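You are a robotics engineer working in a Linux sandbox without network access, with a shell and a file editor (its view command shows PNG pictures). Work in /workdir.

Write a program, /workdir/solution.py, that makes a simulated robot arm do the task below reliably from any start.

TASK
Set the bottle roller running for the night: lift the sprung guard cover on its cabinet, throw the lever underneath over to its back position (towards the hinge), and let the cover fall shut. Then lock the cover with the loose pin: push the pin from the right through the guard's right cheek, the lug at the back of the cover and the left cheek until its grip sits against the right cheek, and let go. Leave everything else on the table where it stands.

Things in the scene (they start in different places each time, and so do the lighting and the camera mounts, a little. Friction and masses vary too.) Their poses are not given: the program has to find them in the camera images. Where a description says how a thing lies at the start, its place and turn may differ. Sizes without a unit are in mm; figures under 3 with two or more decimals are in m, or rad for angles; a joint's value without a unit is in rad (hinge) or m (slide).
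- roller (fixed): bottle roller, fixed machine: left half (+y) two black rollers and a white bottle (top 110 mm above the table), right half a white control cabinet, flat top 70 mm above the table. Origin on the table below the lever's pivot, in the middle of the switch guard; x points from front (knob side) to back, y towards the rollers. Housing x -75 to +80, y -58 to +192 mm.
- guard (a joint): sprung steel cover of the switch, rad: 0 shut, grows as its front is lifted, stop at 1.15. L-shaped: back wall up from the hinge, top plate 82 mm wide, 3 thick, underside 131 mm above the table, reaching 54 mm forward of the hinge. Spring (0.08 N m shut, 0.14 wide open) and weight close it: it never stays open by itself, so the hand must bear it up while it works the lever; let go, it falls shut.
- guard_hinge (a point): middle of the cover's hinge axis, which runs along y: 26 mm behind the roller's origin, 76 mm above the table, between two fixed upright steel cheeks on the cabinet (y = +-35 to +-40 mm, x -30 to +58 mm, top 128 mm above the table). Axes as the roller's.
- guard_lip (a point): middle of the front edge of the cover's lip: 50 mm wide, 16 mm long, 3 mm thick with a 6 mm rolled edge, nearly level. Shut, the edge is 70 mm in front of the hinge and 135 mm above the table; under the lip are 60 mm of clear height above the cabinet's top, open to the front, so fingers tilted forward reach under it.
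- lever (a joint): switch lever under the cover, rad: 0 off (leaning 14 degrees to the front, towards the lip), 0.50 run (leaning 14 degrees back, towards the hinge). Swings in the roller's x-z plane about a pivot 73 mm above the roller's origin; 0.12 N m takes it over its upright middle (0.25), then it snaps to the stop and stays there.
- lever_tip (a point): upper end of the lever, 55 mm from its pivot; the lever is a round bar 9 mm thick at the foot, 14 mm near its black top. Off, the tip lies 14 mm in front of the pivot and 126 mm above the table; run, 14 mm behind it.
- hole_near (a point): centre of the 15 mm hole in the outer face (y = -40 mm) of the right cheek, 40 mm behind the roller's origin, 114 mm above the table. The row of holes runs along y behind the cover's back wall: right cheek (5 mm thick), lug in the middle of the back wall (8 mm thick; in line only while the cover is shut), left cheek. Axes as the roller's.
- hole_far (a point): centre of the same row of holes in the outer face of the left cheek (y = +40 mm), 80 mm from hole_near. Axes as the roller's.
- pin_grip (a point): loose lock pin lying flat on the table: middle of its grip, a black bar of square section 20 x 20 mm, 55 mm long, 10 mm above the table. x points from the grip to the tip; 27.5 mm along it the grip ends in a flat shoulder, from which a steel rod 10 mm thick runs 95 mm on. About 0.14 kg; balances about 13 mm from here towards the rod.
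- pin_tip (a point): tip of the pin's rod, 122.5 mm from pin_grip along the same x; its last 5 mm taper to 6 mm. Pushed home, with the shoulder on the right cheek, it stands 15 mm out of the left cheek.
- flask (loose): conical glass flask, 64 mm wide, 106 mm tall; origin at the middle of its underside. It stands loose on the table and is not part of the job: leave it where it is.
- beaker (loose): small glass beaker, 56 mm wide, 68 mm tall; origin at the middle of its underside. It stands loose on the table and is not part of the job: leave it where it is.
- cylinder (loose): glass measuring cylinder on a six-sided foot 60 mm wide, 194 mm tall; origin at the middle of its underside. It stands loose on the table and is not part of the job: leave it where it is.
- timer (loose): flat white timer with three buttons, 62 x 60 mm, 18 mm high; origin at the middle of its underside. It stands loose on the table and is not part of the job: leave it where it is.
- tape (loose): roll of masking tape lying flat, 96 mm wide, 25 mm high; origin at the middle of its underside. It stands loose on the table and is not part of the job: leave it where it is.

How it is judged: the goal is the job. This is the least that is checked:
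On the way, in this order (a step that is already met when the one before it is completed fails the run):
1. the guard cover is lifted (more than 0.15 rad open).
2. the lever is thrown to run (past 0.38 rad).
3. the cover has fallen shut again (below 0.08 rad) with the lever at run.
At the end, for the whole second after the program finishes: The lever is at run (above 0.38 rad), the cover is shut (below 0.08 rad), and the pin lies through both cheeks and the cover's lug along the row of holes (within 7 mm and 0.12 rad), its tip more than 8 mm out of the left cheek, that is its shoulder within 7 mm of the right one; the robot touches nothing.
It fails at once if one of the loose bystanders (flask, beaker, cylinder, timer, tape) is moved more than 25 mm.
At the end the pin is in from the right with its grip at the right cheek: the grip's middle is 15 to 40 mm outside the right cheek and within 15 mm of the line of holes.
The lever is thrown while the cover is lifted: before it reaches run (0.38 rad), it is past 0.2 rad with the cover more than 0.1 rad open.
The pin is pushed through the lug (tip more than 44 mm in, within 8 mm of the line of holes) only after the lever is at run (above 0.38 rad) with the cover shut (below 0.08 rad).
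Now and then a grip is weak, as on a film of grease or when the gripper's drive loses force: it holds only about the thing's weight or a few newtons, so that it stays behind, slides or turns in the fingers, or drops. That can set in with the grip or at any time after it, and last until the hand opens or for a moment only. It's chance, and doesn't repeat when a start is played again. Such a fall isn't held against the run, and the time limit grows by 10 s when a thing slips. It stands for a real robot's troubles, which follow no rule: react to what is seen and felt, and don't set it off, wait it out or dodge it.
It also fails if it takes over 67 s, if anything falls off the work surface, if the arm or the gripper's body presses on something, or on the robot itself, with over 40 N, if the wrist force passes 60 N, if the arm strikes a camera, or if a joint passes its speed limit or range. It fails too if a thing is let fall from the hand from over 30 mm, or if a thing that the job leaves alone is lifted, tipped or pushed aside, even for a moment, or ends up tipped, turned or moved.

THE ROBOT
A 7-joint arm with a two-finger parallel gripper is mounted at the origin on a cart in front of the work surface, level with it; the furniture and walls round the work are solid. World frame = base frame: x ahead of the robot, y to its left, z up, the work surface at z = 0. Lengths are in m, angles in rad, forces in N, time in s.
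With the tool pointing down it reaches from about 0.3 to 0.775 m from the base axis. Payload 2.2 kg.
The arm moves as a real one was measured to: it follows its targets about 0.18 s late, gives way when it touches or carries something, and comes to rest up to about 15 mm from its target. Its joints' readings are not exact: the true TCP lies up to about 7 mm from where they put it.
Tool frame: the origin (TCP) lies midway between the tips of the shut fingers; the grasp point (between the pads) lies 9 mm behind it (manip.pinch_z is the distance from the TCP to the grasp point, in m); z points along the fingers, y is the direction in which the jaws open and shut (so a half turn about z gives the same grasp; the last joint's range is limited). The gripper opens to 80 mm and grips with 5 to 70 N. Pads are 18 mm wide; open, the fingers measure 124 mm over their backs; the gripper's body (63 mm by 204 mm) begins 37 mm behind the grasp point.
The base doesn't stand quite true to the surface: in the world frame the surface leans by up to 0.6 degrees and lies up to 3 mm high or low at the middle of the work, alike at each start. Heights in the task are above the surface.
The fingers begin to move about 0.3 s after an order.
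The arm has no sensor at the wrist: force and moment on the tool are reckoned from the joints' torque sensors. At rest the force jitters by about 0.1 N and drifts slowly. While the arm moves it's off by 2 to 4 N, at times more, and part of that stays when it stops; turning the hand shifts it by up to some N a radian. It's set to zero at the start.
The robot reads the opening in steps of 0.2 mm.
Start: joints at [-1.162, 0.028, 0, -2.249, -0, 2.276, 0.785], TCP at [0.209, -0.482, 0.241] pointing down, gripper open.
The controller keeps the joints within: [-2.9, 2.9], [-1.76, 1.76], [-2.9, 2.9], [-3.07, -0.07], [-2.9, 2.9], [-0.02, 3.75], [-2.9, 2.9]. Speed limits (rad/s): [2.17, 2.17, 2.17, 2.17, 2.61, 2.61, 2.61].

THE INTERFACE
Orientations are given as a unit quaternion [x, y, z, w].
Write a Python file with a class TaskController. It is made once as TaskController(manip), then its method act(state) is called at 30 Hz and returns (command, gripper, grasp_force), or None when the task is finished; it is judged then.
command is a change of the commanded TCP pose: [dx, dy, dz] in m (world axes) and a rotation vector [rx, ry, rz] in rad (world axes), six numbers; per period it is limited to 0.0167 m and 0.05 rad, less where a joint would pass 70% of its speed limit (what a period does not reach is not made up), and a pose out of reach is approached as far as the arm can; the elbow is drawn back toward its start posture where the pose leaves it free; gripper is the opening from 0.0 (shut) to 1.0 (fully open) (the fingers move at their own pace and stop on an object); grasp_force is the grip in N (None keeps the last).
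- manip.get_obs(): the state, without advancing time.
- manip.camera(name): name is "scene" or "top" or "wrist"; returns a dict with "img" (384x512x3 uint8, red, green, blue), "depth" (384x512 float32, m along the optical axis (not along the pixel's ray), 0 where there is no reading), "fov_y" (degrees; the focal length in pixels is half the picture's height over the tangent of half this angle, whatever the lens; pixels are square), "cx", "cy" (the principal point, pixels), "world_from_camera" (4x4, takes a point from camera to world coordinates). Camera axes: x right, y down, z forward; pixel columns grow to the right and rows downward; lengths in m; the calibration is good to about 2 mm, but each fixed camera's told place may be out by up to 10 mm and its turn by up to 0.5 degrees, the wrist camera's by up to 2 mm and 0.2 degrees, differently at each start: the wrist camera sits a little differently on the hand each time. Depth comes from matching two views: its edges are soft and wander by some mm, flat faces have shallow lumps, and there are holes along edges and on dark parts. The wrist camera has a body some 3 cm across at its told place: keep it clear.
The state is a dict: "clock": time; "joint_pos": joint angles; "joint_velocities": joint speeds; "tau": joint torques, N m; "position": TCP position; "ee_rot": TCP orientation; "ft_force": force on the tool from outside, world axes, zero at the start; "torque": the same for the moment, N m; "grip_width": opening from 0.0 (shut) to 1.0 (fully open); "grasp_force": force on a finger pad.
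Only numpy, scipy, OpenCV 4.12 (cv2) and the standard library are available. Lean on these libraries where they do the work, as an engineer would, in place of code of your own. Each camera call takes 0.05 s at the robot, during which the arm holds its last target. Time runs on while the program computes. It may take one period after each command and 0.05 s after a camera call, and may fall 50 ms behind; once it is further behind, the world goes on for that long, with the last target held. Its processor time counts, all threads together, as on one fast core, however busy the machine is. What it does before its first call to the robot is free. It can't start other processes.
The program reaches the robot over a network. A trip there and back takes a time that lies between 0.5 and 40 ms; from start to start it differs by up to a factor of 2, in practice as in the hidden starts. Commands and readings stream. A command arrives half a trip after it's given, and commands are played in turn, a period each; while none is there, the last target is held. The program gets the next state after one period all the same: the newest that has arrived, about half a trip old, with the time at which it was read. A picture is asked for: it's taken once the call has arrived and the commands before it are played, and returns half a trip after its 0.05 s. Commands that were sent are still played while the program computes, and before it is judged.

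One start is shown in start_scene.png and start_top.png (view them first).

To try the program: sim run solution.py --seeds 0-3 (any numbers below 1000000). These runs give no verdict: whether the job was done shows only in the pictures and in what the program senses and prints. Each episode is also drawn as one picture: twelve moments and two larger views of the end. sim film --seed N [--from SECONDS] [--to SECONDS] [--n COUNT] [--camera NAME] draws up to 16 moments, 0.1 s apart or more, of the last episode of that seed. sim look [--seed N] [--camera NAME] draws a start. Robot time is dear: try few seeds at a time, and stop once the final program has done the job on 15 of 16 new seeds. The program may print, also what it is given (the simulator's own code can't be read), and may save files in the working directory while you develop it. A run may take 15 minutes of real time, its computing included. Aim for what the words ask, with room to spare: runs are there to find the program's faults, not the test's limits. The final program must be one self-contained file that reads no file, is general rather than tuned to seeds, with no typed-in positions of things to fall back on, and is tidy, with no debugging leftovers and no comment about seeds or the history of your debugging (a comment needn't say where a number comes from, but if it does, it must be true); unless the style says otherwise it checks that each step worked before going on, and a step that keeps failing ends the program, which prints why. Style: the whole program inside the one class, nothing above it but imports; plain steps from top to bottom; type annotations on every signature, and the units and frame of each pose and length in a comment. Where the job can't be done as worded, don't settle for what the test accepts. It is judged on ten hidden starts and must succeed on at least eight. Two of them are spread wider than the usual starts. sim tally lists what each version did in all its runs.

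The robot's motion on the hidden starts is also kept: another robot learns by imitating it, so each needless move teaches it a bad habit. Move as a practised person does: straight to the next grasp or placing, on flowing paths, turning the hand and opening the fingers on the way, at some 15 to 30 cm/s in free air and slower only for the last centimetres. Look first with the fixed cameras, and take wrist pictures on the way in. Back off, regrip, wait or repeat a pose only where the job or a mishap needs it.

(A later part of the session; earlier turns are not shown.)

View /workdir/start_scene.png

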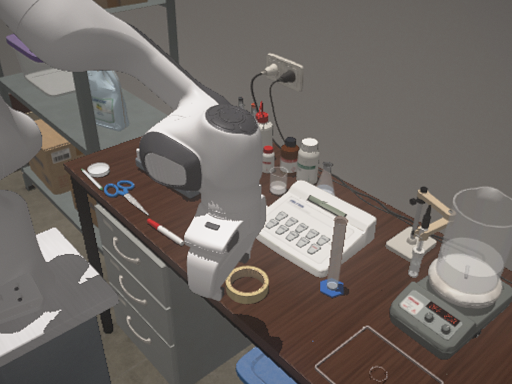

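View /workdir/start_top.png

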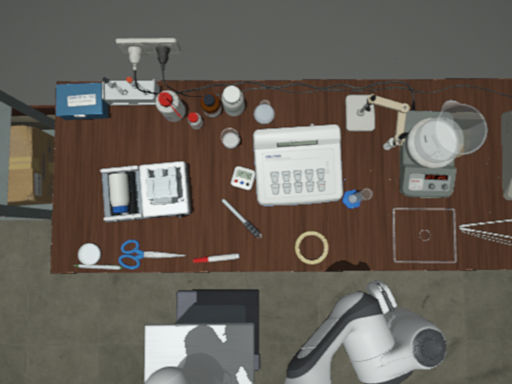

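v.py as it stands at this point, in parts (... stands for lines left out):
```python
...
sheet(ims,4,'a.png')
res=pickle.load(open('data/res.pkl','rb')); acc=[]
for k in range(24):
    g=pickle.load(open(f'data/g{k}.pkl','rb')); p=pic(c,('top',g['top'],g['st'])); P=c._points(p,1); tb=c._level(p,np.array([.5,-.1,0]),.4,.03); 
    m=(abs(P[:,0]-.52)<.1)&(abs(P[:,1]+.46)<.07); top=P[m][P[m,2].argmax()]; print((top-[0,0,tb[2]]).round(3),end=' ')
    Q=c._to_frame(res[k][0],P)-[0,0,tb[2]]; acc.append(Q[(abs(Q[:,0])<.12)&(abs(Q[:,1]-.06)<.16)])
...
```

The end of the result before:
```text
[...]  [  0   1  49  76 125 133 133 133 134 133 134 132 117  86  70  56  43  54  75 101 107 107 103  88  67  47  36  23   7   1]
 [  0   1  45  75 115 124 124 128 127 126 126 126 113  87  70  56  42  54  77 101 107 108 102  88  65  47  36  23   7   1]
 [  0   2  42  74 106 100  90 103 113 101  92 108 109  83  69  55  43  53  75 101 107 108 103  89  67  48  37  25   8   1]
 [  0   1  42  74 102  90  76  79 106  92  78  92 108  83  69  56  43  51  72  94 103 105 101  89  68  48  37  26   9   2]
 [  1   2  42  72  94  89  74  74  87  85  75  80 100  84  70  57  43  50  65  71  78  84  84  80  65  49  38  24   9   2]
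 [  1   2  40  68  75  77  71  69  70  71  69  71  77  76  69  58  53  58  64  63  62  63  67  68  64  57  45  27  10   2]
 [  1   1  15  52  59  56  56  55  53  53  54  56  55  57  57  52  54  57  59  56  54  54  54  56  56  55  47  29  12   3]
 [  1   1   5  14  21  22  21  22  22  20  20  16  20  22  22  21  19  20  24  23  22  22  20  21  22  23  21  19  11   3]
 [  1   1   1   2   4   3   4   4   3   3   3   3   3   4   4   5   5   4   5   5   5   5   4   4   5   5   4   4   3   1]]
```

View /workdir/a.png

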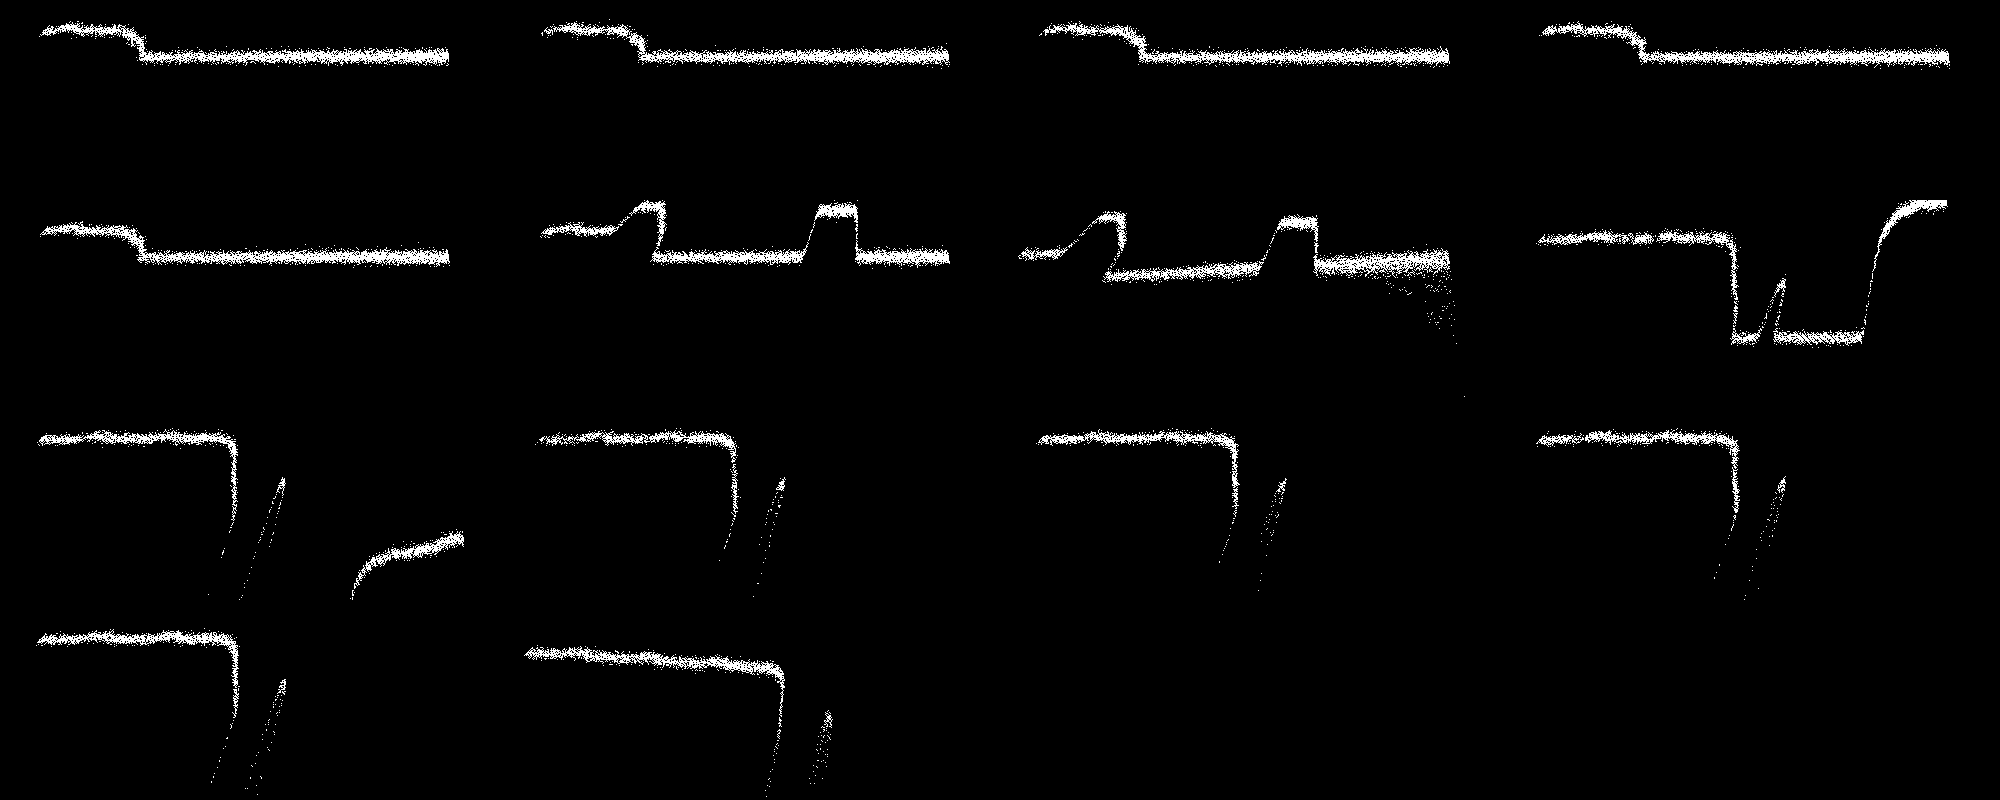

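```bash
cd /workdir; cat > solution.py <<'E'
from typing import Any, Callable, Generator, Iterator

import cv2
import numpy as np
from scipy.ndimage import gaussian_filter1d
from scipy.spatial.transform import Rotation


class TaskController:
    """Lifts the roller's guard cover, throws the lever, lets the cover shut and locks it with the pin.

    The steps are generators that yield one command a period.
    A frame is [x, y, z, yaw] (m, rad, world): an upright thing's origin and turn.
    A hand pose is [x, y, z, yaw, tilt, roll] (m, rad, world). Yaw is the heading of the tool's x axis,
    which is the wrist camera's side; tilt swings the fingertips from straight down towards that side.
    """

    # The arm: modified Denavit-Hartenberg rows [a (m), d (m), alpha (rad)], the last one out to the TCP.
    LINKS = ((0, 0.333, 0), (0, 0, -np.pi / 2), (0, 0.316, np.pi / 2), (0.0825, 0, np.pi / 2),
             (-0.0825, 0.384, -np.pi / 2), (0, 0, np.pi / 2), (0.088, 0, np.pi / 2), (0, 0.2192, 0))
    JOINT_SPEEDS = np.array([2.17, 2.17, 2.17, 2.17, 2.61, 2.61, 2.61])  # rad/s
    PERIOD = 1 / 30  # s
    # True joint angle minus its reading (rad), from a calibration of this arm with its wrist camera.
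    JOINT_OFFSETS = np.array([0, 0.003, 0.0027, -0.0005, 0.021, -0.0104, -0.0138])
    # How the arm follows its targets, fitted to recorded moves.
    JOINT_STIFFNESS = np.array([107, 51, 187, 23, 45, 54, 22])  # N m/rad
    HAND_STIFFNESS = np.array([375, 375, 375, 21, 21, 21])  # N/m, N m/rad
    JOINT_FRICTION = np.array([0.95, 1.4, 1.9, 1.7, 1.4, 1.05, 1.0])  # N m
    LAGS = np.array([0.01, 0.195, 0.38])  # s: the hand is kept at the mean of the plans made this long ago
    TRIM_LIMIT = np.array([0.02, 0.02, 0.02, 0.05, 0.05, 0.05])  # m, rad

    # The hand, in the tool frame (m). Boxes: [x of the middle, half x, half y, z of the lower face].
    HAND_BOXES = ((0, 0.011, 0.038, 0), (0, 0.032, 0.102, -0.046), (0.07, 0.022, 0.022, -0.072),
                  (0, 0.06, 0.06, -0.11))  # fingers, body, camera, wrist
    PAD_FACE = 0.0087  # m, tool frame: x of the pads' sides that face the wrist camera

    # The roller, in its own frame (m). Blocks: [x0, x1, y0, y1, top]; the last two are the cover and its lip.
    COVER_TOP = 0.134
    HOLE = np.array([0.040, -0.040, 0.114])  # centre of the hole in the right cheek's outer face
    ROLLER_BLOCKS = ((-0.075, 0.080, -0.058, 0.192, 0.066), (-0.050, 0.065, 0.108, 0.158, 0.104),
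                     (0.029, 0.058, -0.040, 0.040, 0.095),
                     (-0.0285, 0.0295, -0.041, 0.041, COVER_TOP), (-0.046, -0.028, -0.025, 0.025, COVER_TOP))
    # Level edges of the cover's plate and of the cheeks' tops: [x0, y0, x1, y1, z].
    GUARD_EDGES = np.array([
        [-0.025, -0.041, 0.025, -0.041, 0.1335], [-0.025, 0.041, 0.025, 0.041, 0.1335],
        [-0.0285, -0.039, -0.0285, -0.028, 0.1335], [-0.0285, 0.028, -0.0285, 0.039, 0.1335],
        [0.0295, -0.032, 0.0295, 0.032, 0.1335],
        [0.058, -0.0385, 0.058, -0.0365, 0.128], [0.058, 0.0365, 0.058, 0.0385, 0.128]])

    # The pin, in its own frame (m): x of its shoulder, its tip and where it is held, close to its balance.
    SHOULDER, TIP, HOLD = 0.0275, 0.1225, 0.011
    HOME = TIP - SHOULDER  # m the tip is past the right cheek's outer face when the pin is home
    # Edges of the lying pin's rod and grip: [x0, y0, x1, y1, z].
    PIN_EDGES = np.array([
        [0.033, -0.005, 0.112, -0.005, 0], [0.033, 0.005, 0.112, 0.005, 0],
        [-0.022, -0.010, 0.022, -0.010, 0.007], [-0.022, 0.010, 0.022, 0.010, 0.007],
        [SHOULDER, -0.002, SHOULDER, 0.002, 0.007], [TIP, -0.001, TIP, 0.001, 0]])

    def __init__(self, manip: Any) -> None:
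        self.manip = manip
        self.camera_shift = {"top": np.zeros(3), "wrist": np.zeros(3)}  # m, camera axes: true minus told place
        self.opening = 0.08  # m, ordered gap between the pads
        self.grip_force = 50.0  # N
        self.side = 1  # +1 with the pin's rod on the camera's side of the fingers, -1 with it opposite
        self.strokes: list[tuple] = []  # (change of hand pose, start, cruise, ramp), times in s along the path
        self.path_time = 0.0  # s
        self.recent: list[np.ndarray] = []  # rows [clock (s), planned hand pose]
        self.behind = np.zeros(3)  # m, world axes: from the hand to where it should be by now
        self.trim = np.zeros(6)  # m, rad, world axes: added to the plan
        self.leaning = np.zeros(7)  # -1 to 1: the way each joint is being turned
        self.steps = self._job()

    def act(self, state: dict[str, Any]) -> tuple | None:
        """Read the state and give this period's command; None once the job is over."""
        self.state = state
        self.read_hand, self.jacobian = self._kinematics(state["joint_pos"])  # 4x4, m, world: as the joints read
        self.hand = self._kinematics(state["joint_pos"] + self.JOINT_OFFSETS)[0]  # 4x4, m, world: as it truly is
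        self.true_from_read = self.hand @ np.linalg.inv(self.read_hand)
        self.width = state["grip_width"] * 0.08  # m between the pads
        try:
            return next(self.steps, None)
        except RuntimeError as why:
            print(f"Stopped: {why}.")
            return None

    # ------------------------------------------------------------------ the job

    def _job(self) -> Iterator[tuple]:
        """The whole job, with fresh tries for the pin if it slips."""
        self._survey()
        yield from self._go_to_guard()
        yield from self._throw_lever()
        yield from self._let_cover_shut()
        for _ in range(4):
            inserted = ((yield from self._pick_up_pin()) and (yield from self._carry_pin())
                        and (yield from self._insert_pin()))
            if inserted and (yield from self._leave_pin_home()):
                print("Done: the lever is thrown, the cover is shut and the pin is home.")
                return
            yield from self._recover_pin()
        raise RuntimeError("the pin did not get into the holes in four tries")

    def _survey(self) -> None:
        """From the start pose, find the roller, the pin and all that stands in the way."""
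        self.commanded = self.read_hand  # 4x4, m, world: the robot's target
        self.goal = self.start = self._hand_pose(near_yaw=0.0)  # hand poses: end of the path, and its start
        picture = self._picture("top")
        table = self._level(picture, np.r_[picture["pose"][:2, 3], 0], 0.5, 0.03)
        if table is None:
            raise RuntimeError("the top camera does not show the table")
        cloud = picture["cloud"]
        cloud[..., 2] -= (cloud[..., :2] - picture["pose"][:2, 3]) @ table[:2] + table[2]
        self.roller = self._find_roller(picture)  # frame
        self.obstacles = self._find_obstacles(picture)  # points, m, world
        self.pin = self._find_pin(picture)  # frame of the lying pin
        if self.pin is None:
            raise RuntimeError("the top camera does not show the pin")
        self.table_height = table[2]  # m, world, as the top camera has it
        self._calibrate_wrist_camera()

    def _at_guard(self, x: float, z: float) -> np.ndarray:
        """Hand pose with the fingers tilted forward and their tips at (x, 0, z) (m, roller frame)."""
        return np.r_[self._to_world(self.roller, [x, 0, z]), self.roller[3], 0.32, 0]

    def _fingertips(self) -> np.ndarray:
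        """Where the fingertips are (m, roller frame)."""
        return self._to_frame(self.roller, self.hand[:3, 3])

    def _go_to_guard(self) -> Iterator[tuple]:
        """Swing to the front of the guard, shutting the fingers, and measure the guard on the way in."""
        self.opening = 0.002
        front = self._at_guard(-0.08, 0.145)
        # An arc round the base keeps the shoulder away from its singular, upright posture.
        middle = (self.start + front) / 2
        middle[:2] *= (np.hypot(*self.start[:2]) + np.hypot(*front[:2]) + 0.03) / 2 / np.hypot(*middle[:2])
        middle[2] = front[2] + 0.02
        self._head_for(middle)
        self._head_for(front, overlap=0.45)
        yield from self._wait(lambda: self._fingertips()[1] > -0.03, 6.0)
        for _ in range(4):
            roller = self._measure_roller(self._picture("wrist"), self.roller, 0.028)
            if roller is not None:
                break
            yield from self._wait(lambda: False, 0.3)
        else:
            raise RuntimeError("the wrist camera does not show the shut guard")
        # What the top camera saw is out by about as much as the roller was.
        shift = roller[:3] - self.roller[:3]  # m, world
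        self.obstacles += shift
        self.pin[:3] += shift
        self.camera_shift["top"] = self.camera_axes["top"].T @ (shift - [0, 0, self.table_height])
        self.roller = roller

    def _throw_lever(self) -> Iterator[tuple]:
        """Reach under the lip, lift it, and with the cover riding on the fingers push the lever over."""
        for height in (0.118, 0.116, 0.114):  # m, roller frame: just under the lever's top
            self._head_for(self._at_guard(-0.059, 0.108), speed=0.1, ramp=0.35)
            self._head_for(self._at_guard(-0.037, height), speed=0.05, ramp=0.3, overlap=0.2)
            self._head_for(self._at_guard(-0.007, height), speed=0.05, ramp=0.3, overlap=0.3)
            track = []  # m, roller frame: the fingertips while they bear on the lever
            while self._time_left() > -1.5 and self._fingertips()[0] < -0.009:
                yield from self._step()
                if self._fingertips()[0] > -0.026:
                    track.append(self._fingertips())
            # The lever snaps over once the fingertips, squarely behind it, pass x = -0.015.
            pushed = (self._fingertips()[0] > -0.011
                      and all(abs(y) < 0.008 and z < 0.1235 for _, y, z in track))
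            if pushed and self._cover_is_lifted(self._picture("wrist")):
                return
        raise RuntimeError("the lever could not be pushed over under the lifted cover")

    def _let_cover_shut(self) -> Iterator[tuple]:
        """Draw the fingers out, so that the cover sinks with them, and see that it is shut."""
        self._head_for(self._at_guard(-0.068, 0.122), speed=0.12, ramp=0.3)
        yield from self._wait(lambda: self._fingertips()[0] < -0.057, 3.0)
        for _ in range(4):
            roller = self._measure_roller(self._picture("wrist"), self.roller, 0.006)
            if roller is not None and np.linalg.norm(roller[:3] - self.roller[:3]) < 0.0025:
                self.roller = (self.roller + roller) / 2
                return
            yield from self._wait(lambda: False, 0.25)
        raise RuntimeError("the cover has not fallen shut")

    def _grasp_pose(self, yaw: float, height: float, roll: float) -> np.ndarray:
        """Hand pose on the lying pin, heading near yaw (rad), with the fingertips height (m) above the table."""
        turn = (self.pin[3] - yaw + np.pi / 2) % np.pi - np.pi / 2
        pose = np.r_[self._to_world(self.pin, [self.HOLD, 0, 0]), yaw + turn, 0, roll]
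        pose[:3] += self._matrix(pose)[:3, 2] * (0.01 - height)
        return pose

    def _choose_grasp(self) -> tuple[float, float, float]:
        """The grasp's yaw (rad), height (m) and roll (rad): least turning, in the wrist's range and clear."""
        def overturn(place: np.ndarray, yaw: float) -> float:
            """Rad by which the last joint would come too near its limit at a place (m, world) and yaw."""
            return max(0.0, abs(np.arctan2(place[1], place[0]) + np.pi / 4 - yaw) - 2.65)

        options = []
        for half_turns in range(-2, 3):
            yaw, side = self.pin[3] + half_turns * np.pi, -1 if half_turns % 2 else 1
            last_yaw = self.roller[3] + side * np.pi / 2
            cost = abs(yaw - self.goal[3]) + abs(last_yaw - yaw)
            cost += 30 * (overturn(self.pin, yaw) + overturn(self._to_world(self.roller, self.HOLE), last_yaw))
            for height, roll in ((0.004, 0), (0.007, 0), (0.007, 0.12), (0.007, -0.12), (0.01, 0.26), (0.01, -0.26)):
                room = self._clearances(self._grasp_pose(yaw, height, roll), self.obstacles, holding=False).min()
                awkward = 100 * height + 8 * abs(roll) + 500 * max(0.0, 0.005 - room)
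                options.append((cost + awkward, room, side, yaw, height, roll))
        _, room, self.side, yaw, height, roll = min(options)
        if room < -0.004:
            raise RuntimeError("the pin lies too close to other things for the hand to reach it")
        return yaw, height, roll

    def _pick_up_pin(self) -> Generator[tuple, None, bool]:
        """Go to the lying pin, measure it on the way down and grip it; tell whether it is held."""
        yaw, height, roll = self._choose_grasp()
        self.opening, self.grip_force = 0.04, 50.0
        above = self._grasp_pose(yaw, height, roll) + [0, 0, 0.04, 0, 0, 0]
        self._travel(above, above, holding=False)
        yield from self._wait(lambda: self._time_left() < 0.75 and self.hand[2, 3] < 0.14
                              and np.linalg.norm(self.hand[:2, 3] - above[:2]) < 0.025
                              and abs(self._hand_pose(yaw)[3] - yaw) < 0.25, 8.0)
        for _ in range(2):
            pin = self._measure_pin(self._picture("wrist"), self.pin)
            if pin is not None:
                break
            yield from self._wait(lambda: False, 0.25)
        else:
            return False
        self.pin, self.grasp = pin, None
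        self.grasp = self._grasp_pose(yaw, height, roll)  # hand pose
        self._head_for(self.grasp + [0, 0, 0.04, 0, 0, 0], ramp=0.25)
        self._head_for(self.grasp, speed=0.09, ramp=0.35, overlap=0.45)
        yield from self._wait(lambda: np.linalg.norm(self.hand[:3, 3] - self.grasp[:3]) < 0.005, 2.5)
        self.opening = 0.0
        yield from self._wait(lambda: self.width < 0.0215, 1.5)
        yield from self._wait(lambda: self.state["grasp_force"] > 20, 0.2)
        return self._holding() and self._measure_held_pin() is not None

    def _holding(self) -> bool:
        """Whether the fingers are shut on something as thick as the pin's grip."""
        return 0.017 < self.width < 0.024

    def _at_hole(self, depth: float, offset: tuple[float, float] = (0.0, 0.0)) -> np.ndarray:
        """Hand pose with the pin along the holes, its tip depth (m) in and offset (m, roller x and z) aside."""
        pose = np.array([0, 0, 0, self.roller[3] + self.side * np.pi / 2, -self.side * self.pitch, 0])
        tip = self._to_world(self.roller, self.HOLE + [offset[0], depth, offset[1]])
        pose[:3] = tip - self._matrix(pose)[:3, :3] @ self.tip
        return pose

    def _tip_from_hole(self) -> np.ndarray:
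        """The held pin's tip from the right cheek's hole (m, roller axes)."""
        return self._to_frame(self.roller, self.hand[:3, 3] + self.hand[:3, :3] @ self.tip) - self.HOLE

    def _carry_pin(self) -> Generator[tuple, None, bool]:
        """Bring the pin's tip before the hole; tell whether the pin is still well in the fingers."""
        self._travel(self._at_hole(-0.04), self._at_hole(-0.014), holding=True)
        yield from self._wait(lambda: self.hand[2, 3] > self.grasp[2] + 0.015 or not self._holding(), 2.0)
        slid = self._measure_held_pin()
        if slid is None or slid > 0.003:
            return False
        yield from self._wait(lambda: self._time_left() < 0.6 or not self._holding(), 10.0)
        if self._measure_held_pin() is None:
            return False
        self._head_for(self._at_hole(-0.014), speed=0.1, ramp=0.3)
        return True

    def _line_up(self, offset: tuple[float, float]) -> Generator[tuple, None, bool]:
        """Put the tip in line, offset (m, roller x and z) from the hole; tell whether the pin sits still."""
        for _ in range(3):
            yield from self._wait(lambda: self._time_left() <= 0 or not self._holding(), 4.0)
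            slid = self._measure_held_pin()
            if slid is None:
                return False
            if slid < 0.0015:
                yield from self._wait(lambda: np.linalg.norm(self._tip_from_hole()[::2] - offset) < 0.002, 1.5)
                return True
            self._head_for(self._at_hole(-0.014, offset), speed=0.08, ramp=0.25)
        return False

    def _push(self) -> Generator[tuple, None, bool]:
        """Follow the path along the holes until the pin stops; tell whether it has come all the way."""
        inward = self._to_world(np.r_[0, 0, 0, self.roller[3]], [0, 1, 0])
        yield from self._wait(lambda: self._time_left() < -0.3 or self.behind @ inward > 0.009
                              or not self._holding(), 6.0)
        self._halt()
        return self._holding() and self._tip_from_hole()[1] > self.HOME - 0.008

    def _insert_pin(self) -> Generator[tuple, None, bool]:
        """Push the pin through the holes, feeling round for them if it is stopped; tell whether it is in."""
        offsets = [(0, 0), (0, 0.004), (0, -0.004), (0.004, 0), (-0.004, 0),
                   (0.005, 0.005), (-0.005, -0.005), (0.005, -0.005), (-0.005, 0.005)]  # m, roller x and z
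        for offset, next_offset in zip(offsets, offsets[1:] + offsets[:1]):
            if not (yield from self._line_up(offset)):
                return False
            self._head_for(self._at_hole(0.01, offset), speed=0.04, ramp=0.25)
            self._head_for(self._at_hole(self.HOME + 0.001, offset), speed=0.1, ramp=0.4, overlap=0.4)
            if (yield from self._push()):
                return True
            self._head_for(self._at_hole(-0.014, offset), speed=0.1, ramp=0.25)
            self._head_for(self._at_hole(-0.014, next_offset), ramp=0.2, overlap=0.2)
            yield from self._wait(lambda: self._time_left() <= 0, 4.0)
        raise RuntimeError("the pin does not go into the holes")

    def _leave_pin_home(self) -> Generator[tuple, None, bool]:
        """Let go, rise and see that the pin is home, pushing it again if short; tell whether it is in the holes."""
        for _ in range(3):
            self.opening = 0.034
            yield from self._wait(lambda: self.width > 0.024, 1.5)
            self._head_for(self.goal + [0, 0, 0.07, 0, 0, 0], speed=0.2, ramp=0.35)
            yield from self._wait(lambda: self._time_left() < -0.15, 3.0)
            seen = self._measure_pin_in_holes(self._picture("wrist"))
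            if seen is None:
                return False
            depth, rise, pitch = seen
            if depth > self.HOME - 0.004:
                return True
            # Take the pin as it hangs in the holes, then level it and push.
            self.tip, self.pitch = np.array([self.side * (self.TIP - self.HOLD), 0, -0.006]), 0.0
            regrip = self._at_hole(depth, (0.0, rise))
            regrip[4] += self.side * pitch
            regrip[2] -= (self.TIP - self.HOLD) * pitch
            self._head_for(np.r_[regrip[:2], self.goal[2], regrip[3:]], ramp=0.25)
            self._head_for(regrip, speed=0.1, ramp=0.35, overlap=0.2)
            yield from self._wait(lambda: self._time_left() < -0.3, 4.0)
            self.opening = 0.0
            yield from self._wait(lambda: self.state["grasp_force"] > 20, 1.0)
            self._head_for(self._at_hole(depth), ramp=0.25)
            self._head_for(self._at_hole(self.HOME + 0.001), speed=0.05, ramp=0.25, overlap=0.0)
            yield from self._push()
        raise RuntimeError("the pin does not go home")

    def _recover_pin(self) -> Iterator[tuple]:
        """After a slip: lay the pin back where it was if it is still in the fingers, else find where it fell."""
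        self._halt()
        if self.opening == 0 and self.width > 0.006:
            print("The pin has slipped in the fingers: laying it down for a new grip.")
            if self.goal[2] > self.grasp[2] + 0.01:
                above = self.grasp + [0, 0, 0.03, 0, 0, 0]
                self._travel(above, above, holding=True)
                self._head_for(self.grasp, speed=0.05, ramp=0.3, overlap=0.3)
                yield from self._wait(lambda: self._time_left() < 0.6 or self.width < 0.006, 10.0)
                self.grip_force = 10.0  # gently, so that the table can lay the pin flat
                yield from self._wait(lambda: self._time_left() < -0.2 or self.behind[2] < -0.012
                                      or self.width < 0.006, 3.0)
                self._halt()
            if self.width > 0.006:
                self.opening = 0.04
                yield from self._wait(lambda: self.width > 0.03, 1.5)
                return
        print("The pin is not in the fingers: looking for it.")
        self.opening = 0.04
        self._head_for(np.r_[self.goal[:2], self.start[2] - 0.03, self.goal[3], 0, 0])
        self._head_for(np.r_[self.start[:3], np.clip(self.goal[3], -2.2, 1.6), 0, 0], overlap=0.2)
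        last = None
        for _ in range(14):
            yield from self._wait(lambda: False, 0.35)
            pin = self._find_pin(self._picture("top"))
            if pin is not None and last is not None and np.linalg.norm(pin[:2] - last[:2]) < 0.012:
                self.pin = pin
                self._halt()
                return
            last = pin
        raise RuntimeError("the pin is not to be seen lying on the table")

    # ------------------------------------------------------------------ moving

    def _kinematics(self, joints: np.ndarray) -> tuple[np.ndarray, np.ndarray]:
        """The tool's 4x4 pose (m, world) and its Jacobian (world axes) for joint angles (rad)."""
        pose, axes, origins = np.eye(4), [], []
        for (a, d, alpha), angle in zip(self.LINKS, [*joints, -np.pi / 4]):
            ca, sa, c, s = np.cos(alpha), np.sin(alpha), np.cos(angle), np.sin(angle)
            pose = pose @ [[c, -s, 0, a], [s * ca, c * ca, -sa, -d * sa], [s * sa, c * sa, ca, d * ca], [0, 0, 0, 1]]
            axes.append(pose[:3, 2])
            origins.append(pose[:3, 3])
        axes, origins = np.array(axes[:7]), np.array(origins[:7])
        return pose, np.vstack([np.cross(axes, pose[:3, 3] - origins).T, axes.T])

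    def _hand_pose(self, near_yaw: float) -> np.ndarray:
        """The present hand pose (m, rad, world), its yaw within half a turn of near_yaw (rad)."""
        yaw, pitch, roll = Rotation.from_matrix(self.hand[:3, :3] * [1, -1, -1]).as_euler("ZYX")
        return np.r_[self.hand[:3, 3], near_yaw + (yaw - near_yaw + np.pi) % (2 * np.pi) - np.pi, -pitch, roll]

    @staticmethod
    def _matrix(pose: np.ndarray) -> np.ndarray:
        """A hand pose (m, rad, world) as a 4x4 matrix."""
        matrix = np.eye(4)
        matrix[:3, :3] = Rotation.from_euler("ZYX", [pose[3], -pose[4], np.pi + pose[5]]).as_matrix()
        matrix[:3, 3] = pose[:3]
        return matrix

    @staticmethod
    def _change(start: np.ndarray, end: np.ndarray) -> np.ndarray:
        """Shift (m) and rotation vector (rad), world axes, from one 4x4 pose to another."""
        return np.r_[end[:3, 3] - start[:3, 3], Rotation.from_matrix(end[:3, :3] @ start[:3, :3].T).as_rotvec()]

    @staticmethod
    def _changed(start: np.ndarray, change: np.ndarray) -> np.ndarray:
        """A 4x4 pose after a shift (m) and a rotation vector (rad), world axes."""
        end = start.copy()
        end[:3, :3] = Rotation.from_rotvec(change[3:]).as_matrix() @ start[:3, :3]
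        end[:3, 3] += change[:3]
        return end

    def _head_for(self, goal: np.ndarray, speed: float = 0.28, ramp: float = 0.45, overlap: float = np.inf) -> None:
        """Add a stroke to a hand pose (m, rad, world); strokes that run at the same time add up and blend.

        speed: m/s; ramp: s to gather speed and to lose it; overlap: s before the path's end that it begins.
        """
        change = goal - self.goal
        cruise = max(np.linalg.norm(change[:3]) / speed, np.linalg.norm(change[3:]) / 1.35, ramp)
        self.strokes.append((change, self.path_time + max(0.0, self._time_left() - overlap), cruise, ramp))
        self.goal = np.array(goal, float)

    def _planned(self, time: float) -> np.ndarray:
        """The hand pose (m, rad, world) that the strokes add up to at a time (s) along the path."""
        pose = self.goal.copy()
        for change, start, cruise, ramp in self.strokes:
            if time < start + cruise + ramp:
                since = time - start - np.array([0, cruise])
                rising = np.clip(since, 0, ramp)
                run = rising / 2 - ramp / (2 * np.pi) * np.sin(np.pi * rising / ramp) + np.maximum(since - ramp, 0)
                pose -= change * (1 - (run[0] - run[1]) / cruise)
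        return pose

    def _time_left(self) -> float:
        """Time (s) until the last stroke ends; negative once it has."""
        return max((start + cruise + ramp - self.path_time for _, start, cruise, ramp in self.strokes), default=0.0)

    def _halt(self) -> None:
        """Drop the rest of the path and come smoothly to rest, without pressing on what holds the hand back."""
        plan = self._planned(self.path_time)
        speed = (self._planned(self.path_time + self.PERIOD) - plan) / self.PERIOD
        self.goal, self.strokes = plan, []
        if np.linalg.norm(speed[:3]) > 0.11 or np.linalg.norm(speed[3:]) > 0.3:
            self.strokes.append((speed * 0.3, self.path_time - 0.3, 0.3, 0.3))
            self.goal = plan + speed * 0.15
        else:
            self._head_for(np.r_[self.hand[:3, 3], plan[3:]], ramp=0.1)

    def _clearances(self, pose: np.ndarray, points: np.ndarray, holding: bool) -> np.ndarray:
        """Room (m) between each obstacle point (m, world) and the hand, with or without the pin, at a hand pose."""
        boxes = self.HAND_BOXES + ((self.side * 0.032, 0.082, 0.01, 0.004),) * holding
        x, y, z = ((points - pose[:3]) @ self._matrix(pose)[:3, :3]).T
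        return np.min([np.maximum(np.maximum(np.abs(x - middle) - half_x, np.abs(y) - half_y), z - lower)
                       for middle, half_x, half_y, lower in boxes], axis=0)

    def _travel(self, via: np.ndarray, end: np.ndarray, holding: bool) -> None:
        """Plan the lowest, roundest path that is clear: up, over to above via, down to end (hand poses)."""
        start, strokes = self.goal, self.strokes
        points = self.obstacles[np.linalg.norm(self.obstacles[:, :2] - (start + end)[:2] / 2, axis=1)
                                < np.linalg.norm((end - start)[:2]) / 2 + 0.16]
        needed = np.minimum(np.minimum(*(self._clearances(pose, points, holding) for pose in (start, end))), 0.028)
        cruising = max(via[2], 0.11)  # m, world, as are the heights below
        for first, second, overlap in ((0.07, cruising, 0.55), (0.11, cruising, 0.45), (0.07, 0.16, 0.45),
                                       (0.16, cruising, 0.45), (0.16, 0.16, 0.4), (0.16, 0.19, 0.25),
                                       (0.225, cruising, 0.4), (0.225, 0.16, 0.4), (0.225, 0.225, 0.2)):
            self.goal, self.strokes = start, list(strokes)
            if start[2] < first:
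                self._head_for(np.r_[start[:2], first, start[3:]], ramp=0.35, overlap=0.2)
            self._head_for(np.r_[via[:2], second, via[3:]], overlap=min(overlap, 0.35))
            self._head_for(end, speed=0.18, overlap=overlap)
            if all((self._clearances(self._planned(self.path_time + time), points, holding) > needed - 0.005).all()
                   for time in np.arange(0, self._time_left(), 0.1)):
                return

    def _step(self) -> Iterator[tuple]:
        """Play one period of the path, making up for the arm's friction and sag."""
        # Slow the path where a joint would go too fast, as the robot drops what it cannot do in a period.
        ahead = np.linalg.pinv(self.jacobian, rcond=1e-2) @ self._change(self.read_hand, self.commanded)
        jacobian = self._kinematics(self.state["joint_pos"] + ahead)[1]
        to_joints = np.linalg.pinv(jacobian, rcond=1e-3)
        wanted = self._change(*(self._matrix(self._planned(self.path_time + t)) for t in (0, self.PERIOD)))
        joint_speeds = to_joints @ wanted / self.PERIOD
        self.path_time += self.PERIOD / max(1.0, np.abs(joint_speeds / self.JOINT_SPEEDS).max() / 0.6,
                                            np.linalg.norm(wanted[3:]) / 0.046)
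        plan = self._planned(self.path_time)

        # Compare the hand with where its usual lag would put it; the comparison is good at low speed.
        self.recent = self.recent[-30:] + [np.r_[self.state["clock"], plan]]
        clocks, *columns = np.array(self.recent).T
        expected = np.array([np.interp(clocks[-1] - self.LAGS, clocks, column).mean() for column in columns])
        error = self._change(self.hand, self._matrix(expected))
        self.behind = error[:3]
        trust = 1 / (1 + (np.linalg.norm((plan - expected) * [1, 1, 1, 0.2, 0.2, 0.2]) / 0.032) ** 2)
        self.trim += self.PERIOD * (2.0 * trust * error - (1 - trust) * self.trim)
        self.trim = np.clip(self.trim, -self.TRIM_LIMIT, self.TRIM_LIMIT)

        # Lean on each joint, the way it should turn, by as much as its friction takes.
        turning = np.clip((joint_speeds + 2.4 * trust * to_joints @ error) / 0.033, -1, 1)
        self.leaning += 0.26 * (turning - np.abs(turning) * self.leaning)
        stiffness = np.diag(self.JOINT_STIFFNESS) + jacobian.T @ (self.HAND_STIFFNESS[:, None] * jacobian)
        lean = jacobian @ np.linalg.solve(stiffness, self.JOINT_FRICTION * self.leaning)

        target = self._changed(self._matrix(plan), lean + self.trim + 0.8 * trust * error)
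        command = self._change(self.commanded, np.linalg.inv(self.true_from_read) @ target)
        command /= max(1.0, np.linalg.norm(command[:3]) / 0.016, np.linalg.norm(command[3:]) / 0.049,
                       np.abs(to_joints @ command / self.PERIOD / self.JOINT_SPEEDS).max() / 0.66)
        self.commanded = self._changed(self.commanded, command)
        yield command, self.opening / 0.08, self.grip_force

    def _wait(self, done: Callable[[], bool], timeout: float) -> Iterator[tuple]:
        """Play the path until done(), for at most timeout (s)."""
        end = self.state["clock"] + timeout
        while not done() and self.state["clock"] < end:
            yield from self._step()

    # ------------------------------------------------------------------ pictures

E
python3 - <<'E'
s=open('solution.py').read(); p=open('p_see.py').read()
p=p[p.index('    def _picture'):]
p=p.replace('''        depth = shot["depth"]
''','''        self.camera_axes[name] = pose[:3, :3]
        depth = shot["depth"]
''')
p=p.replace('''        return {
            "pose": pose,''','''        close = depth[:, :] < 0.13
        fingers = close & (depth > 0) & (v > 0.75 * rows)
        return {
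            "pose": pose,''').replace("        close = depth[:, :] < 0.13\n        fingers = close & (depth > 0) & (v > 0.75 * rows)","        fingers = (depth > 0) & (depth < 0.125) & (v > 0.76 * rows)")
p=p.replace('''"in_hand": cv2.dilate(((depth > 0) & (depth < 0.1)).astype(np.uint8), np.ones((15, 15))) > 0''','''"fingers": cv2.dilate(fingers.astype(np.uint8), np.ones((15, 15))) > 0''').replace('picture["in_hand"]','picture["fingers"]')
a=p.index('    def _calibrate_wrist'); b=p.index('    # ------------------------------------------------------------------ finding the roller')
p=p[:a]+'''    def _calibrate_wrist_camera(self) -> None:
        """Correct the wrist camera's told place by where it sees the open fingers' pads."""
        picture = self._picture("wrist")
        self.mount = np.linalg.inv(self.hand) @ picture["pose"]  # 4x4, m, tool frame: the camera's pose
        x, y, z = self._points_in_hand(picture).T
        face = (np.abs(x - self.PAD_FACE) < 0.004) & (z > -0.014) & (z < -0.006)
        pads = [face & (np.abs(y - side * 0.0475) < 0.012) for side in (-1, 1)]
        if min(pad.sum() for pad in pads) < 50:
            return
        middle = np.mean([np.percentile(y[pad], [10, 90]) for pad in pads])
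        front = np.median(x[face & (np.abs(np.abs(y - middle) - 0.0475) < 0.0035)])
        shift = np.array([self.PAD_FACE - front, -middle, 0])  # m, tool frame
        self.mount[:3, 3] += shift
        self.camera_shift["wrist"] = self.mount[:3, :3].T @ shift

    def _points_in_hand(self, picture: dict[str, Any]) -> np.ndarray:
        """A wrist picture's points (m, tool frame)."""
        to_tool = self.mount @ np.linalg.inv(picture["pose"])
        return cv2.transform(self._points(picture, 1)[None], to_tool[:3])[0]

'''+p[b:]
p=p.replace('''    def _measure_roller(''','''    def _find_obstacles(self, picture: dict[str, Any]) -> np.ndarray:
        """Points (m, world) on top of all that stands on the table higher than the hand ever travels low."""
        smooth = cv2.medianBlur(np.nan_to_num(picture["cloud"][..., 2]), 3)
        points = np.dstack([picture["cloud"][..., :2], smooth]).reshape(-1, 3)
        points = points[(points[:, 2] > 0.032) & (points[:, 0] > 0.33) & (np.hypot(points[:, 0], points[:, 1]) < 0.95)]
        points = points[np.argsort(-points[:, 2])]
        points = points[np.unique(np.round(points[:, :2] / 0.01) @ [1000, 1], return_index=True)[1]].astype(float)
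        points[points[:, 2] > 0.148, 2] += 0.028  # the thin tops of tall glassware read low
        return points

    def _cover_is_lifted(self, picture: dict[str, Any]) -> bool:
        """Whether a wrist picture shows the cover's plate well above its shut height."""
        x, y, z = self._to_frame(self.roller, self._points(picture, 3)).T
        beside_lip = (np.abs(x) < 0.03) & (np.abs(y) > 0.028) & (np.abs(y) < 0.04)
        return np.count_nonzero(beside_lip & (z > self.COVER_TOP + 0.009)) > 30

    def _measure_roller(''')
a=p.index('        x, y = (k[margin:-margin'); b=p.index('        for edge_reach in')
p=p[:a]+'''        window = np.stack([i, j, 0 * i], axis=-1)[margin:-margin, margin:-margin] * cell
        matches = []
        for turn in (-0.06, -0.03, 0.0, 0.03, 0.06):
            x, y, _ = np.moveaxis(self._to_frame(np.array([0, 0, 0, turn]), window), -1, 0)
            outline = np.full(x.shape, -1, np.float32)
            for x0, x1, y0, y1, _ in self.ROLLER_BLOCKS[-2:]:
                outline[(x > x0) & (x < x1) & (y > y0) & (y < y1)] = 1
            _, score, _, (column, row) = cv2.minMaxLoc(cv2.matchTemplate(level, outline, cv2.TM_CCORR))
            matches.append((score, row, column, turn))
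        score, row, column, turn = max(matches)
        seen = np.abs(level[row:row + window.shape[0], column:column + window.shape[1]]).sum()
        if seen < 0.2 * window[..., 0].size or score < 0.7 * seen:
            return None
        shift = [(row - margin) * cell, (column - margin) * cell, 0]
        roller = np.r_[self._to_world(roller, shift), roller[3] + turn]
'''+p[b:]
p=''.join(l for l in p.splitlines(True) if 'self.dbg' not in l).replace("scores.max() > 0.6 else","scores.max() > 0.77 else")
p+='''
    @staticmethod
    def _straight_run(along: np.ndarray, height: np.ndarray, first: float, last: float) -> tuple | None:
        """Follow the straight top of a profile (points in m) outwards from the stretch first to last (m).

        Gives the run's line [slope, height at 0] and its two ends along the profile (m), or None.
        """
        if len(along) < 200:
            return None
        edges = np.arange(first - 0.06, last + 0.06, 0.001)
        levels = binned_statistic(along, height, "median", edges).statistic
        places = edges[:-1] + 0.0005
        run = (places > first) & (places < last) & np.isfinite(levels)
        if run.sum() < 8:
            return None
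        line = theilslopes(levels[run], places[run], method="joint")[:2]
        for _ in range(2):
            parts, _ = label(binary_closing(np.abs(levels - np.polyval(line, places)) < 0.0012, np.ones(3)))
            part = parts[np.searchsorted(places, (first + last) / 2)]
            ends = places[parts == part][[0, -1]]
            run = (places > ends[0] + 0.002) & (places < ends[1] - 0.002) & np.isfinite(levels)
            if part == 0 or run.sum() < 14:
                return None
            line = np.polyfit(places[run], levels[run], 1)
        return line, ends[0] - 0.0005, ends[1] + 0.0005

    def _measure_held_pin(self) -> float | None:
        """Look at how the pin sits in the fingers; give how far (m) its tip has moved since the last look.

        Sets the tip (m, tool frame) and the pitch (rad, tip towards the hand); None if it sits too badly.
        """
        if not self._holding():
            return None
        x, y, z = self._points_in_hand(self._picture("wrist")).T
        strip = (np.abs(y) < (0.002 if self.side > 0 else 0.005)) & (x > -0.004) & (x < 0.076) & (z < 0.03)
        # The camera sees either the rod from the shoulder on, or the grip up to its rear end.
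        run = self._straight_run(x[strip], -z[strip], *((0.04, 0.07) if self.side > 0 else (0.0, 0.02)))
        if run is None:
            return None
        line, near_end, far_end = run
        end, radius, to_tip = (near_end, 0.0048, self.HOME + 0.001) if self.side > 0 else (far_end, 0.01, -0.149)
        c, s = np.cos(np.arctan(line[0])), np.sin(np.arctan(line[0]))
        tip = np.array([end + radius * s + to_tip * c, 0, -np.polyval(line, end) + radius * c - to_tip * s])
        pitch = self.side * np.arctan(line[0])
        if abs(pitch) > 0.15 or not 0.107 < abs(tip[0]) < 0.127 or line[1] - radius < -0.003:
            return None
        slid = float(np.linalg.norm(tip - self.tip))
        self.tip, self.pitch = tip, pitch
        return slid

    def _measure_pin_in_holes(self, picture: dict[str, Any]) -> tuple[float, float, float] | None:
        """From the grip beside the right cheek: the tip's depth and rise (m from the hole) and the pitch (rad)."""
        x, y, z = (self._to_frame(self.roller, self._points(picture, 1)) - self.HOLE).T
        strip = (np.abs(x) < 0.004) & (y < -0.004) & (np.abs(z) < 0.025)
        for gap in (0.0, 0.025):  # m between shoulder and cheek, roughly
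            run = self._straight_run(y[strip], z[strip], -0.045 - gap, -0.022 - gap)
            if run is not None and run[2] - run[1] > 0.035:
                line, rear_end, _ = run
                depth = rear_end + 0.149 * np.cos(line[0])
                return depth, np.polyval(line, depth) - 0.01, line[0]
        return None
'''
s=s.replace("from scipy.ndimage import gaussian_filter1d\nfrom scipy.spatial.transform import Rotation","from scipy.ndimage import binary_closing, gaussian_filter1d, label\nfrom scipy.spatial.transform import Rotation\nfrom scipy.stats import binned_statistic, theilslopes")
s=s.replace('''        self.opening = 0.08  #''','''        self.camera_axes: dict[str, np.ndarray] = {}  # 3x3, world: each camera's axes at its last picture
        self.opening = 0.08  #''').replace('''        self.strokes: list''','''        self.tip = np.zeros(3)  # m, tool frame: the held pin's tip
        self.pitch = 0.0  # rad by which the held pin's rod rises towards the hand
        self.strokes: list''').replace("        self.pin, self.grasp = pin, None\n","        self.pin = pin\n")
open('solution.py','w').write(s+p)
E
cat >> p_dev.py <<'E'
def _fmt(x):
    if isinstance(x,(tuple,list)): return '('+', '.join(_fmt(a) for a in x)+')'
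    if isinstance(x,(np.ndarray,float,np.floating)): return str(np.round(np.array(x,float),4).tolist())
    return str(x)
def _wrap(n,extra):
    f=getattr(_Base,n)
    def g(s,*a,**k):
        r=f(s,*a,**k)
        if hasattr(r,'send'):
            def h():
                v=yield from r
                print('%.1f'%s.state['clock'],n,v,_fmt(extra(s))); return v
            return h()
        print('%.1f'%s.state['clock'],n,_fmt(r),_fmt(extra(s))); return r
    setattr(TaskController,n,g)
for _n,_e in dict(_measure_roller=lambda s:s.roller,_throw_lever=lambda s:s._fingertips(),_choose_grasp=lambda s:s.side,_measure_pin=lambda s:s.pin,_measure_held_pin=lambda s:(s.tip,s.pitch,s.width),_line_up=lambda s:s._tip_from_hole(),_push=lambda s:s._tip_from_hole(),_measure_pin_in_holes=lambda s:'',_recover_pin=lambda s:s.pin,_travel=lambda s:[round(float(x[0][2]),3) for x in s.strokes[-3:]]).items(): _wrap(_n,_e)
E
cat > mk.sh <<'E'
cat solution.py p_dev.py $1 > dev.py
E
sh mk.sh; cat > t2.py <<'E'
from dv import *
c=ctl('dev.py')
for k in (3,2):
    d=load(k); c.camera_shift={'top':np.zeros(3),'wrist':np.zeros(3)}; setst(c,d['pics'][1][2]); c.manip.d=d['pics'][1][1]; c._calibrate_wrist_camera(); c.roller=d['vars']['roller']; c.side=1 if k==3 else -1; c.width=.02
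    print(d['vars']['tip'],c.roller,c._cover_is_lifted(pic(c,d['pics'][3])),c._cover_is_lifted(pic(c,d['pics'][2])),[c._measure_roller(pic(c,d['pics'][i]),c.roller+[.002,.002,0,.05],.01) for i in (2,4)])
    for e in d['pics'][6:11]:
        setst(c,e[2]); c.manip.d=e[1]; t=time.process_time(); print(c._measure_held_pin(),c.tip,c.pitch,time.process_time()-t)
    print(c._measure_pin_in_holes(pic(c,d['pics'][13])))
class M:
    def camera(s,n): return s.d[n]
c.manip=M()
for k in range(24):
    g=c.manip.d=pickle.load(open(f'data/g{k}.pkl','rb')); setst(c,g['st']); c.camera_shift={'top':np.zeros(3),'wrist':np.zeros(3)}; t=time.process_time(); c._survey(); t1=time.process_time()
    c.strokes=[]; c.goal=c._at_guard(-.068,.122); y,h,r=c._choose_grasp(); G=c._grasp_pose(y,h,r); room=c._clearances(G,c.obstacles,False).min(); ab=G+[0,0,.04,0,0,0]; c._travel(ab,ab,False); t2=time.process_time()
    z=lambda:(np.cumsum([s[0][2] for s in c.strokes]).round(2),round(c._time_left(),1)); z1=z()
    c.strokes=[]; c.goal=G; c.tip=np.array([c.side*.1115,0,-.006]); c.pitch=0; c._travel(c._at_hole(-.04),c._at_hole(-.014),True); t3=time.process_time()
    ob=c.obstacles[c._to_frame(c.roller,c.obstacles)[:,0]>.09]
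    print(k,c.roller[3].round(3),c.side,round(y,2),h,r,round(room,3),z1,z(),'back',min(c._clearances(c._at_hole(dd),ob,False).min() for dd in (0,.05,.095)).round(3),np.diff([t,t1,t2,t3]).round(2))
E
OMP_NUM_THREADS=1 python3 t2.py
```

```text
[ 0.1118  0.     -0.0099] [0.5755 0.078  0.0033 0.004 ] True False [array([0.5752, 0.078 , 0.0033, 0.0097]), array([ 0.5765,  0.0791,  0.0035, -0.0138])]
0.11544471406743241 [ 0.115  0.    -0.01 ] 0.002477347536290549 0.016249023000000085
6.049922316637901e-05 [ 0.115   0.     -0.0099] 0.001415619481701342 0.014920121000000064
8.198291193993226e-05 [ 0.115   0.     -0.0098] 0.0012105068693159804 0.015261526000000192
1.5896440019494045e-05 [ 0.115   0.     -0.0098] 0.0015087210297536266 0.014739537999999941
7.953182529152319e-05 [ 0.115   0.     -0.0099] 0.002434717914324247 0.015439173999999944
(np.float64(0.09267928829290557), np.float64(0.003815160252043046), np.float64(0.06562316916007666))
[-0.1133  0.     -0.0076] [ 0.5815  0.0702  0.0029 -0.1631] True False [array([ 0.582 ,  0.0709,  0.0029, -0.1586]), array([ 0.5825,  0.0704,  0.003 , -0.1825])]
0.22795282976673698 [-0.1129  0.     -0.0075] -0.006794202844687472 0.01274728199999986
0.00039961142676302983 [-0.113   0.     -0.0079] -0.0035401891986822543 0.011886794000000034
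0.00027676102009382 [-0.1129  0.     -0.0076] -0.0056218395415327 0.013898352000000003
1.832485997151941e-05 [-0.1129  0.     -0.0076] -0.0059741169297993545 0.015512755000000045
5.684170085832584e-05 [-0.1129  0.     -0.0075] -0.006338048058496264 0.014574550000000075
(np.float64(0.09261405472817176), np.float64(0.004535108328656912), np.float64(0.07199105107941411))
0 -0.209 -1 0.07 0.004 0 0.024 (array([-0.01, -0.08]), np.float64(2.5)) (array([0.07, 0.11, 0.1 ]), np.float64(2.5)) back 0.046 [0.25 0.01 0.01]
1 -0.157 1 -1.26 0.004 0 0.024 (array([-0.01, -0.08]), np.float64(2.1)) (array([0.07, 0.11, 0.1 ]), np.float64(3.1)) back 0.061 [0.15 0.01 0.01]
2 0.209 1 -1.26 0.004 0 0.012 (array([-0.01, -0.08]), np.float64(2.7)) (array([0.22, 0.22, 0.1 ]), np.float64(4.6)) back 0.021 [0.13 0.01 0.03]
3 -0.105 1 1.19 0.004 0 0.055 (array([-0.01, -0.08]), np.float64(2.6)) (array([0.07, 0.11, 0.1 ]), np.float64(2.4)) back 0.064 [0.13 0.01 0.01]
4 -0.157 -1 -1.61 0.004 0 0.013 (array([-0.01, -0.08]), np.float64(2.3)) (array([0.07, 0.11, 0.1 ]), np.float64(2.1)) back 0.017 [0.14 0.01 0.  ]
5 -0.105 1 -1.61 0.004 0 0.011 (array([ 0.04, -0.01, -0.08]), np.float64(2.8)) (array([0.07, 0.11, 0.1 ]), np.float64(3.4)) back 0.066 [0.12 0.02 0.01]
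6 -0.052 1 1.47 0.004 0 0.026 (array([-0.01, -0.08]), np.float64(1.9)) (array([0.07, 0.11, 0.1 ]), np.float64(1.9)) back 0.046 [0.13 0.01 0.  ]
7 0.0 1 0.98 0.004 0 0.054 (array([-0.01, -0.08]), np.float64(2.4)) (array([0.07, 0.11, 0.1 ]), np.float64(2.4)) back 0.03 [0.13 0.01 0.01]
8 0.105 -1 -1.47 0.004 0 0.015 (array([-0.01, -0.08]), np.float64(2.0)) (array([0.07, 0.11, 0.1 ]), np.float64(1.9)) back 0.026 [0.16 0.01 0.  ]
9 0.157 -1 1.19 0.004 0 0.008 (array([-0.01, -0.08]), np.float64(1.6)) (array([0.16, 0.16, 0.1 ]), np.float64(3.4)) back 0.012 [0.13 0.01 0.02]
10 -0.157 -1 0.77 0.004 0 0.018 (array([-0.01, -0.08]), np.float64(2.3)) (array([0.07, 0.11, 0.1 ]), np.float64(3.0)) back 0.036 [0.13 0.01 0.01]
11 -0.157 -1 0.56 0.004 0 0.012 (array([-0.01, -0.08]), np.float64(1.5)) (array([0.07, 0.11, 0.1 ]), np.float64(2.8)) back 0.049 [0.12 0.01 0.01]
12 -0.157 1 1.68 0.004 0 0.01 (array([-0.01, -0.08]), np.float64(2.7)) (array([0.07, 0.11, 0.1 ]), np.float64(2.4)) back 0.068 [0.12 0.01 0.01]
13 0.209 -1 1.47 0.004 0 0.022 (array([-0.01, -0.08]), np.float64(1.8)) (array([0.16, 0.11, 0.1 ]), np.float64(3.6)) back 0.022 [0.13 0.01 0.02]
14 -0.105 1 -0.98 0.004 0 0.069 (array([-0.01, -0.08]), np.float64(2.8)) (array([0.07, 0.11, 0.1 ]), np.float64(3.0)) back 0.033 [0.14 0.01 0.01]
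15 -0.157 -1 0.0 0.004 0 0.013 (array([ 0.04,  0.04, -0.08]), np.float64(2.2)) (array([0.07, 0.11, 0.1 ]), np.float64(2.4)) back 0.038 [0.12 0.02 0.  ]
16 -0.105 1 0.84 0.004 0 0.016 (array([-0.01, -0.08]), np.float64(1.8)) (array([0.07, 0.11, 0.1 ]), np.float64(1.8)) back 0.029 [0.13 0.01 0.  ]
17 -0.157 -1 0.07 0.004 0 0.01 (array([ 0.1 , -0.01, -0.08]), np.float64(2.3)) (array([0.07, 0.11, 0.1 ]), np.float64(2.5)) back 0.056 [0.12 0.02 0.  ]
18 -0.052 -1 0.98 0.004 0 0.01 (array([-0.01, -0.08]), np.float64(1.7)) (array([0.07, 0.11, 0.1 ]), np.float64(3.1)) back 0.021 [0.13 0.01 0.01]
19 -0.157 1 -1.88 0.004 0 0.008 (array([ 0.1 , -0.01, -0.08]), np.float64(2.6)) (array([0.07, 0.11, 0.1 ]), np.float64(3.6)) back 0.054 [0.12 0.02 0.01]
20 0.052 1 1.19 0.004 0 0.014 (array([-0.01, -0.08]), np.float64(1.7)) (array([0.07, 0.11, 0.1 ]), np.float64(1.8)) back 0.049 [0.18 0.01 0.  ]
21 0.052 -1 1.4 0.004 0 0.064 (array([-0.01, -0.08]), np.float64(2.1)) (array([0.07, 0.11, 0.1 ]), np.float64(3.3)) back 0.051 [0.13 0.01 0.01]
22 0.105 -1 1.33 0.004 0 0.016 (array([-0.01, -0.08]), np.float64(1.7)) (array([0.07, 0.11, 0.1 ]), np.float64(3.2)) back 0.043 [0.12 0.01 0.01]
23 -0.157 -1 -0.77 0.004 0 0.009 (array([ 0.04, -0.08]), np.float64(3.2)) (array([0.16, 0.11, 0.1 ]), np.float64(3.0)) back 0.031 [0.14 0.02 0.01]
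```

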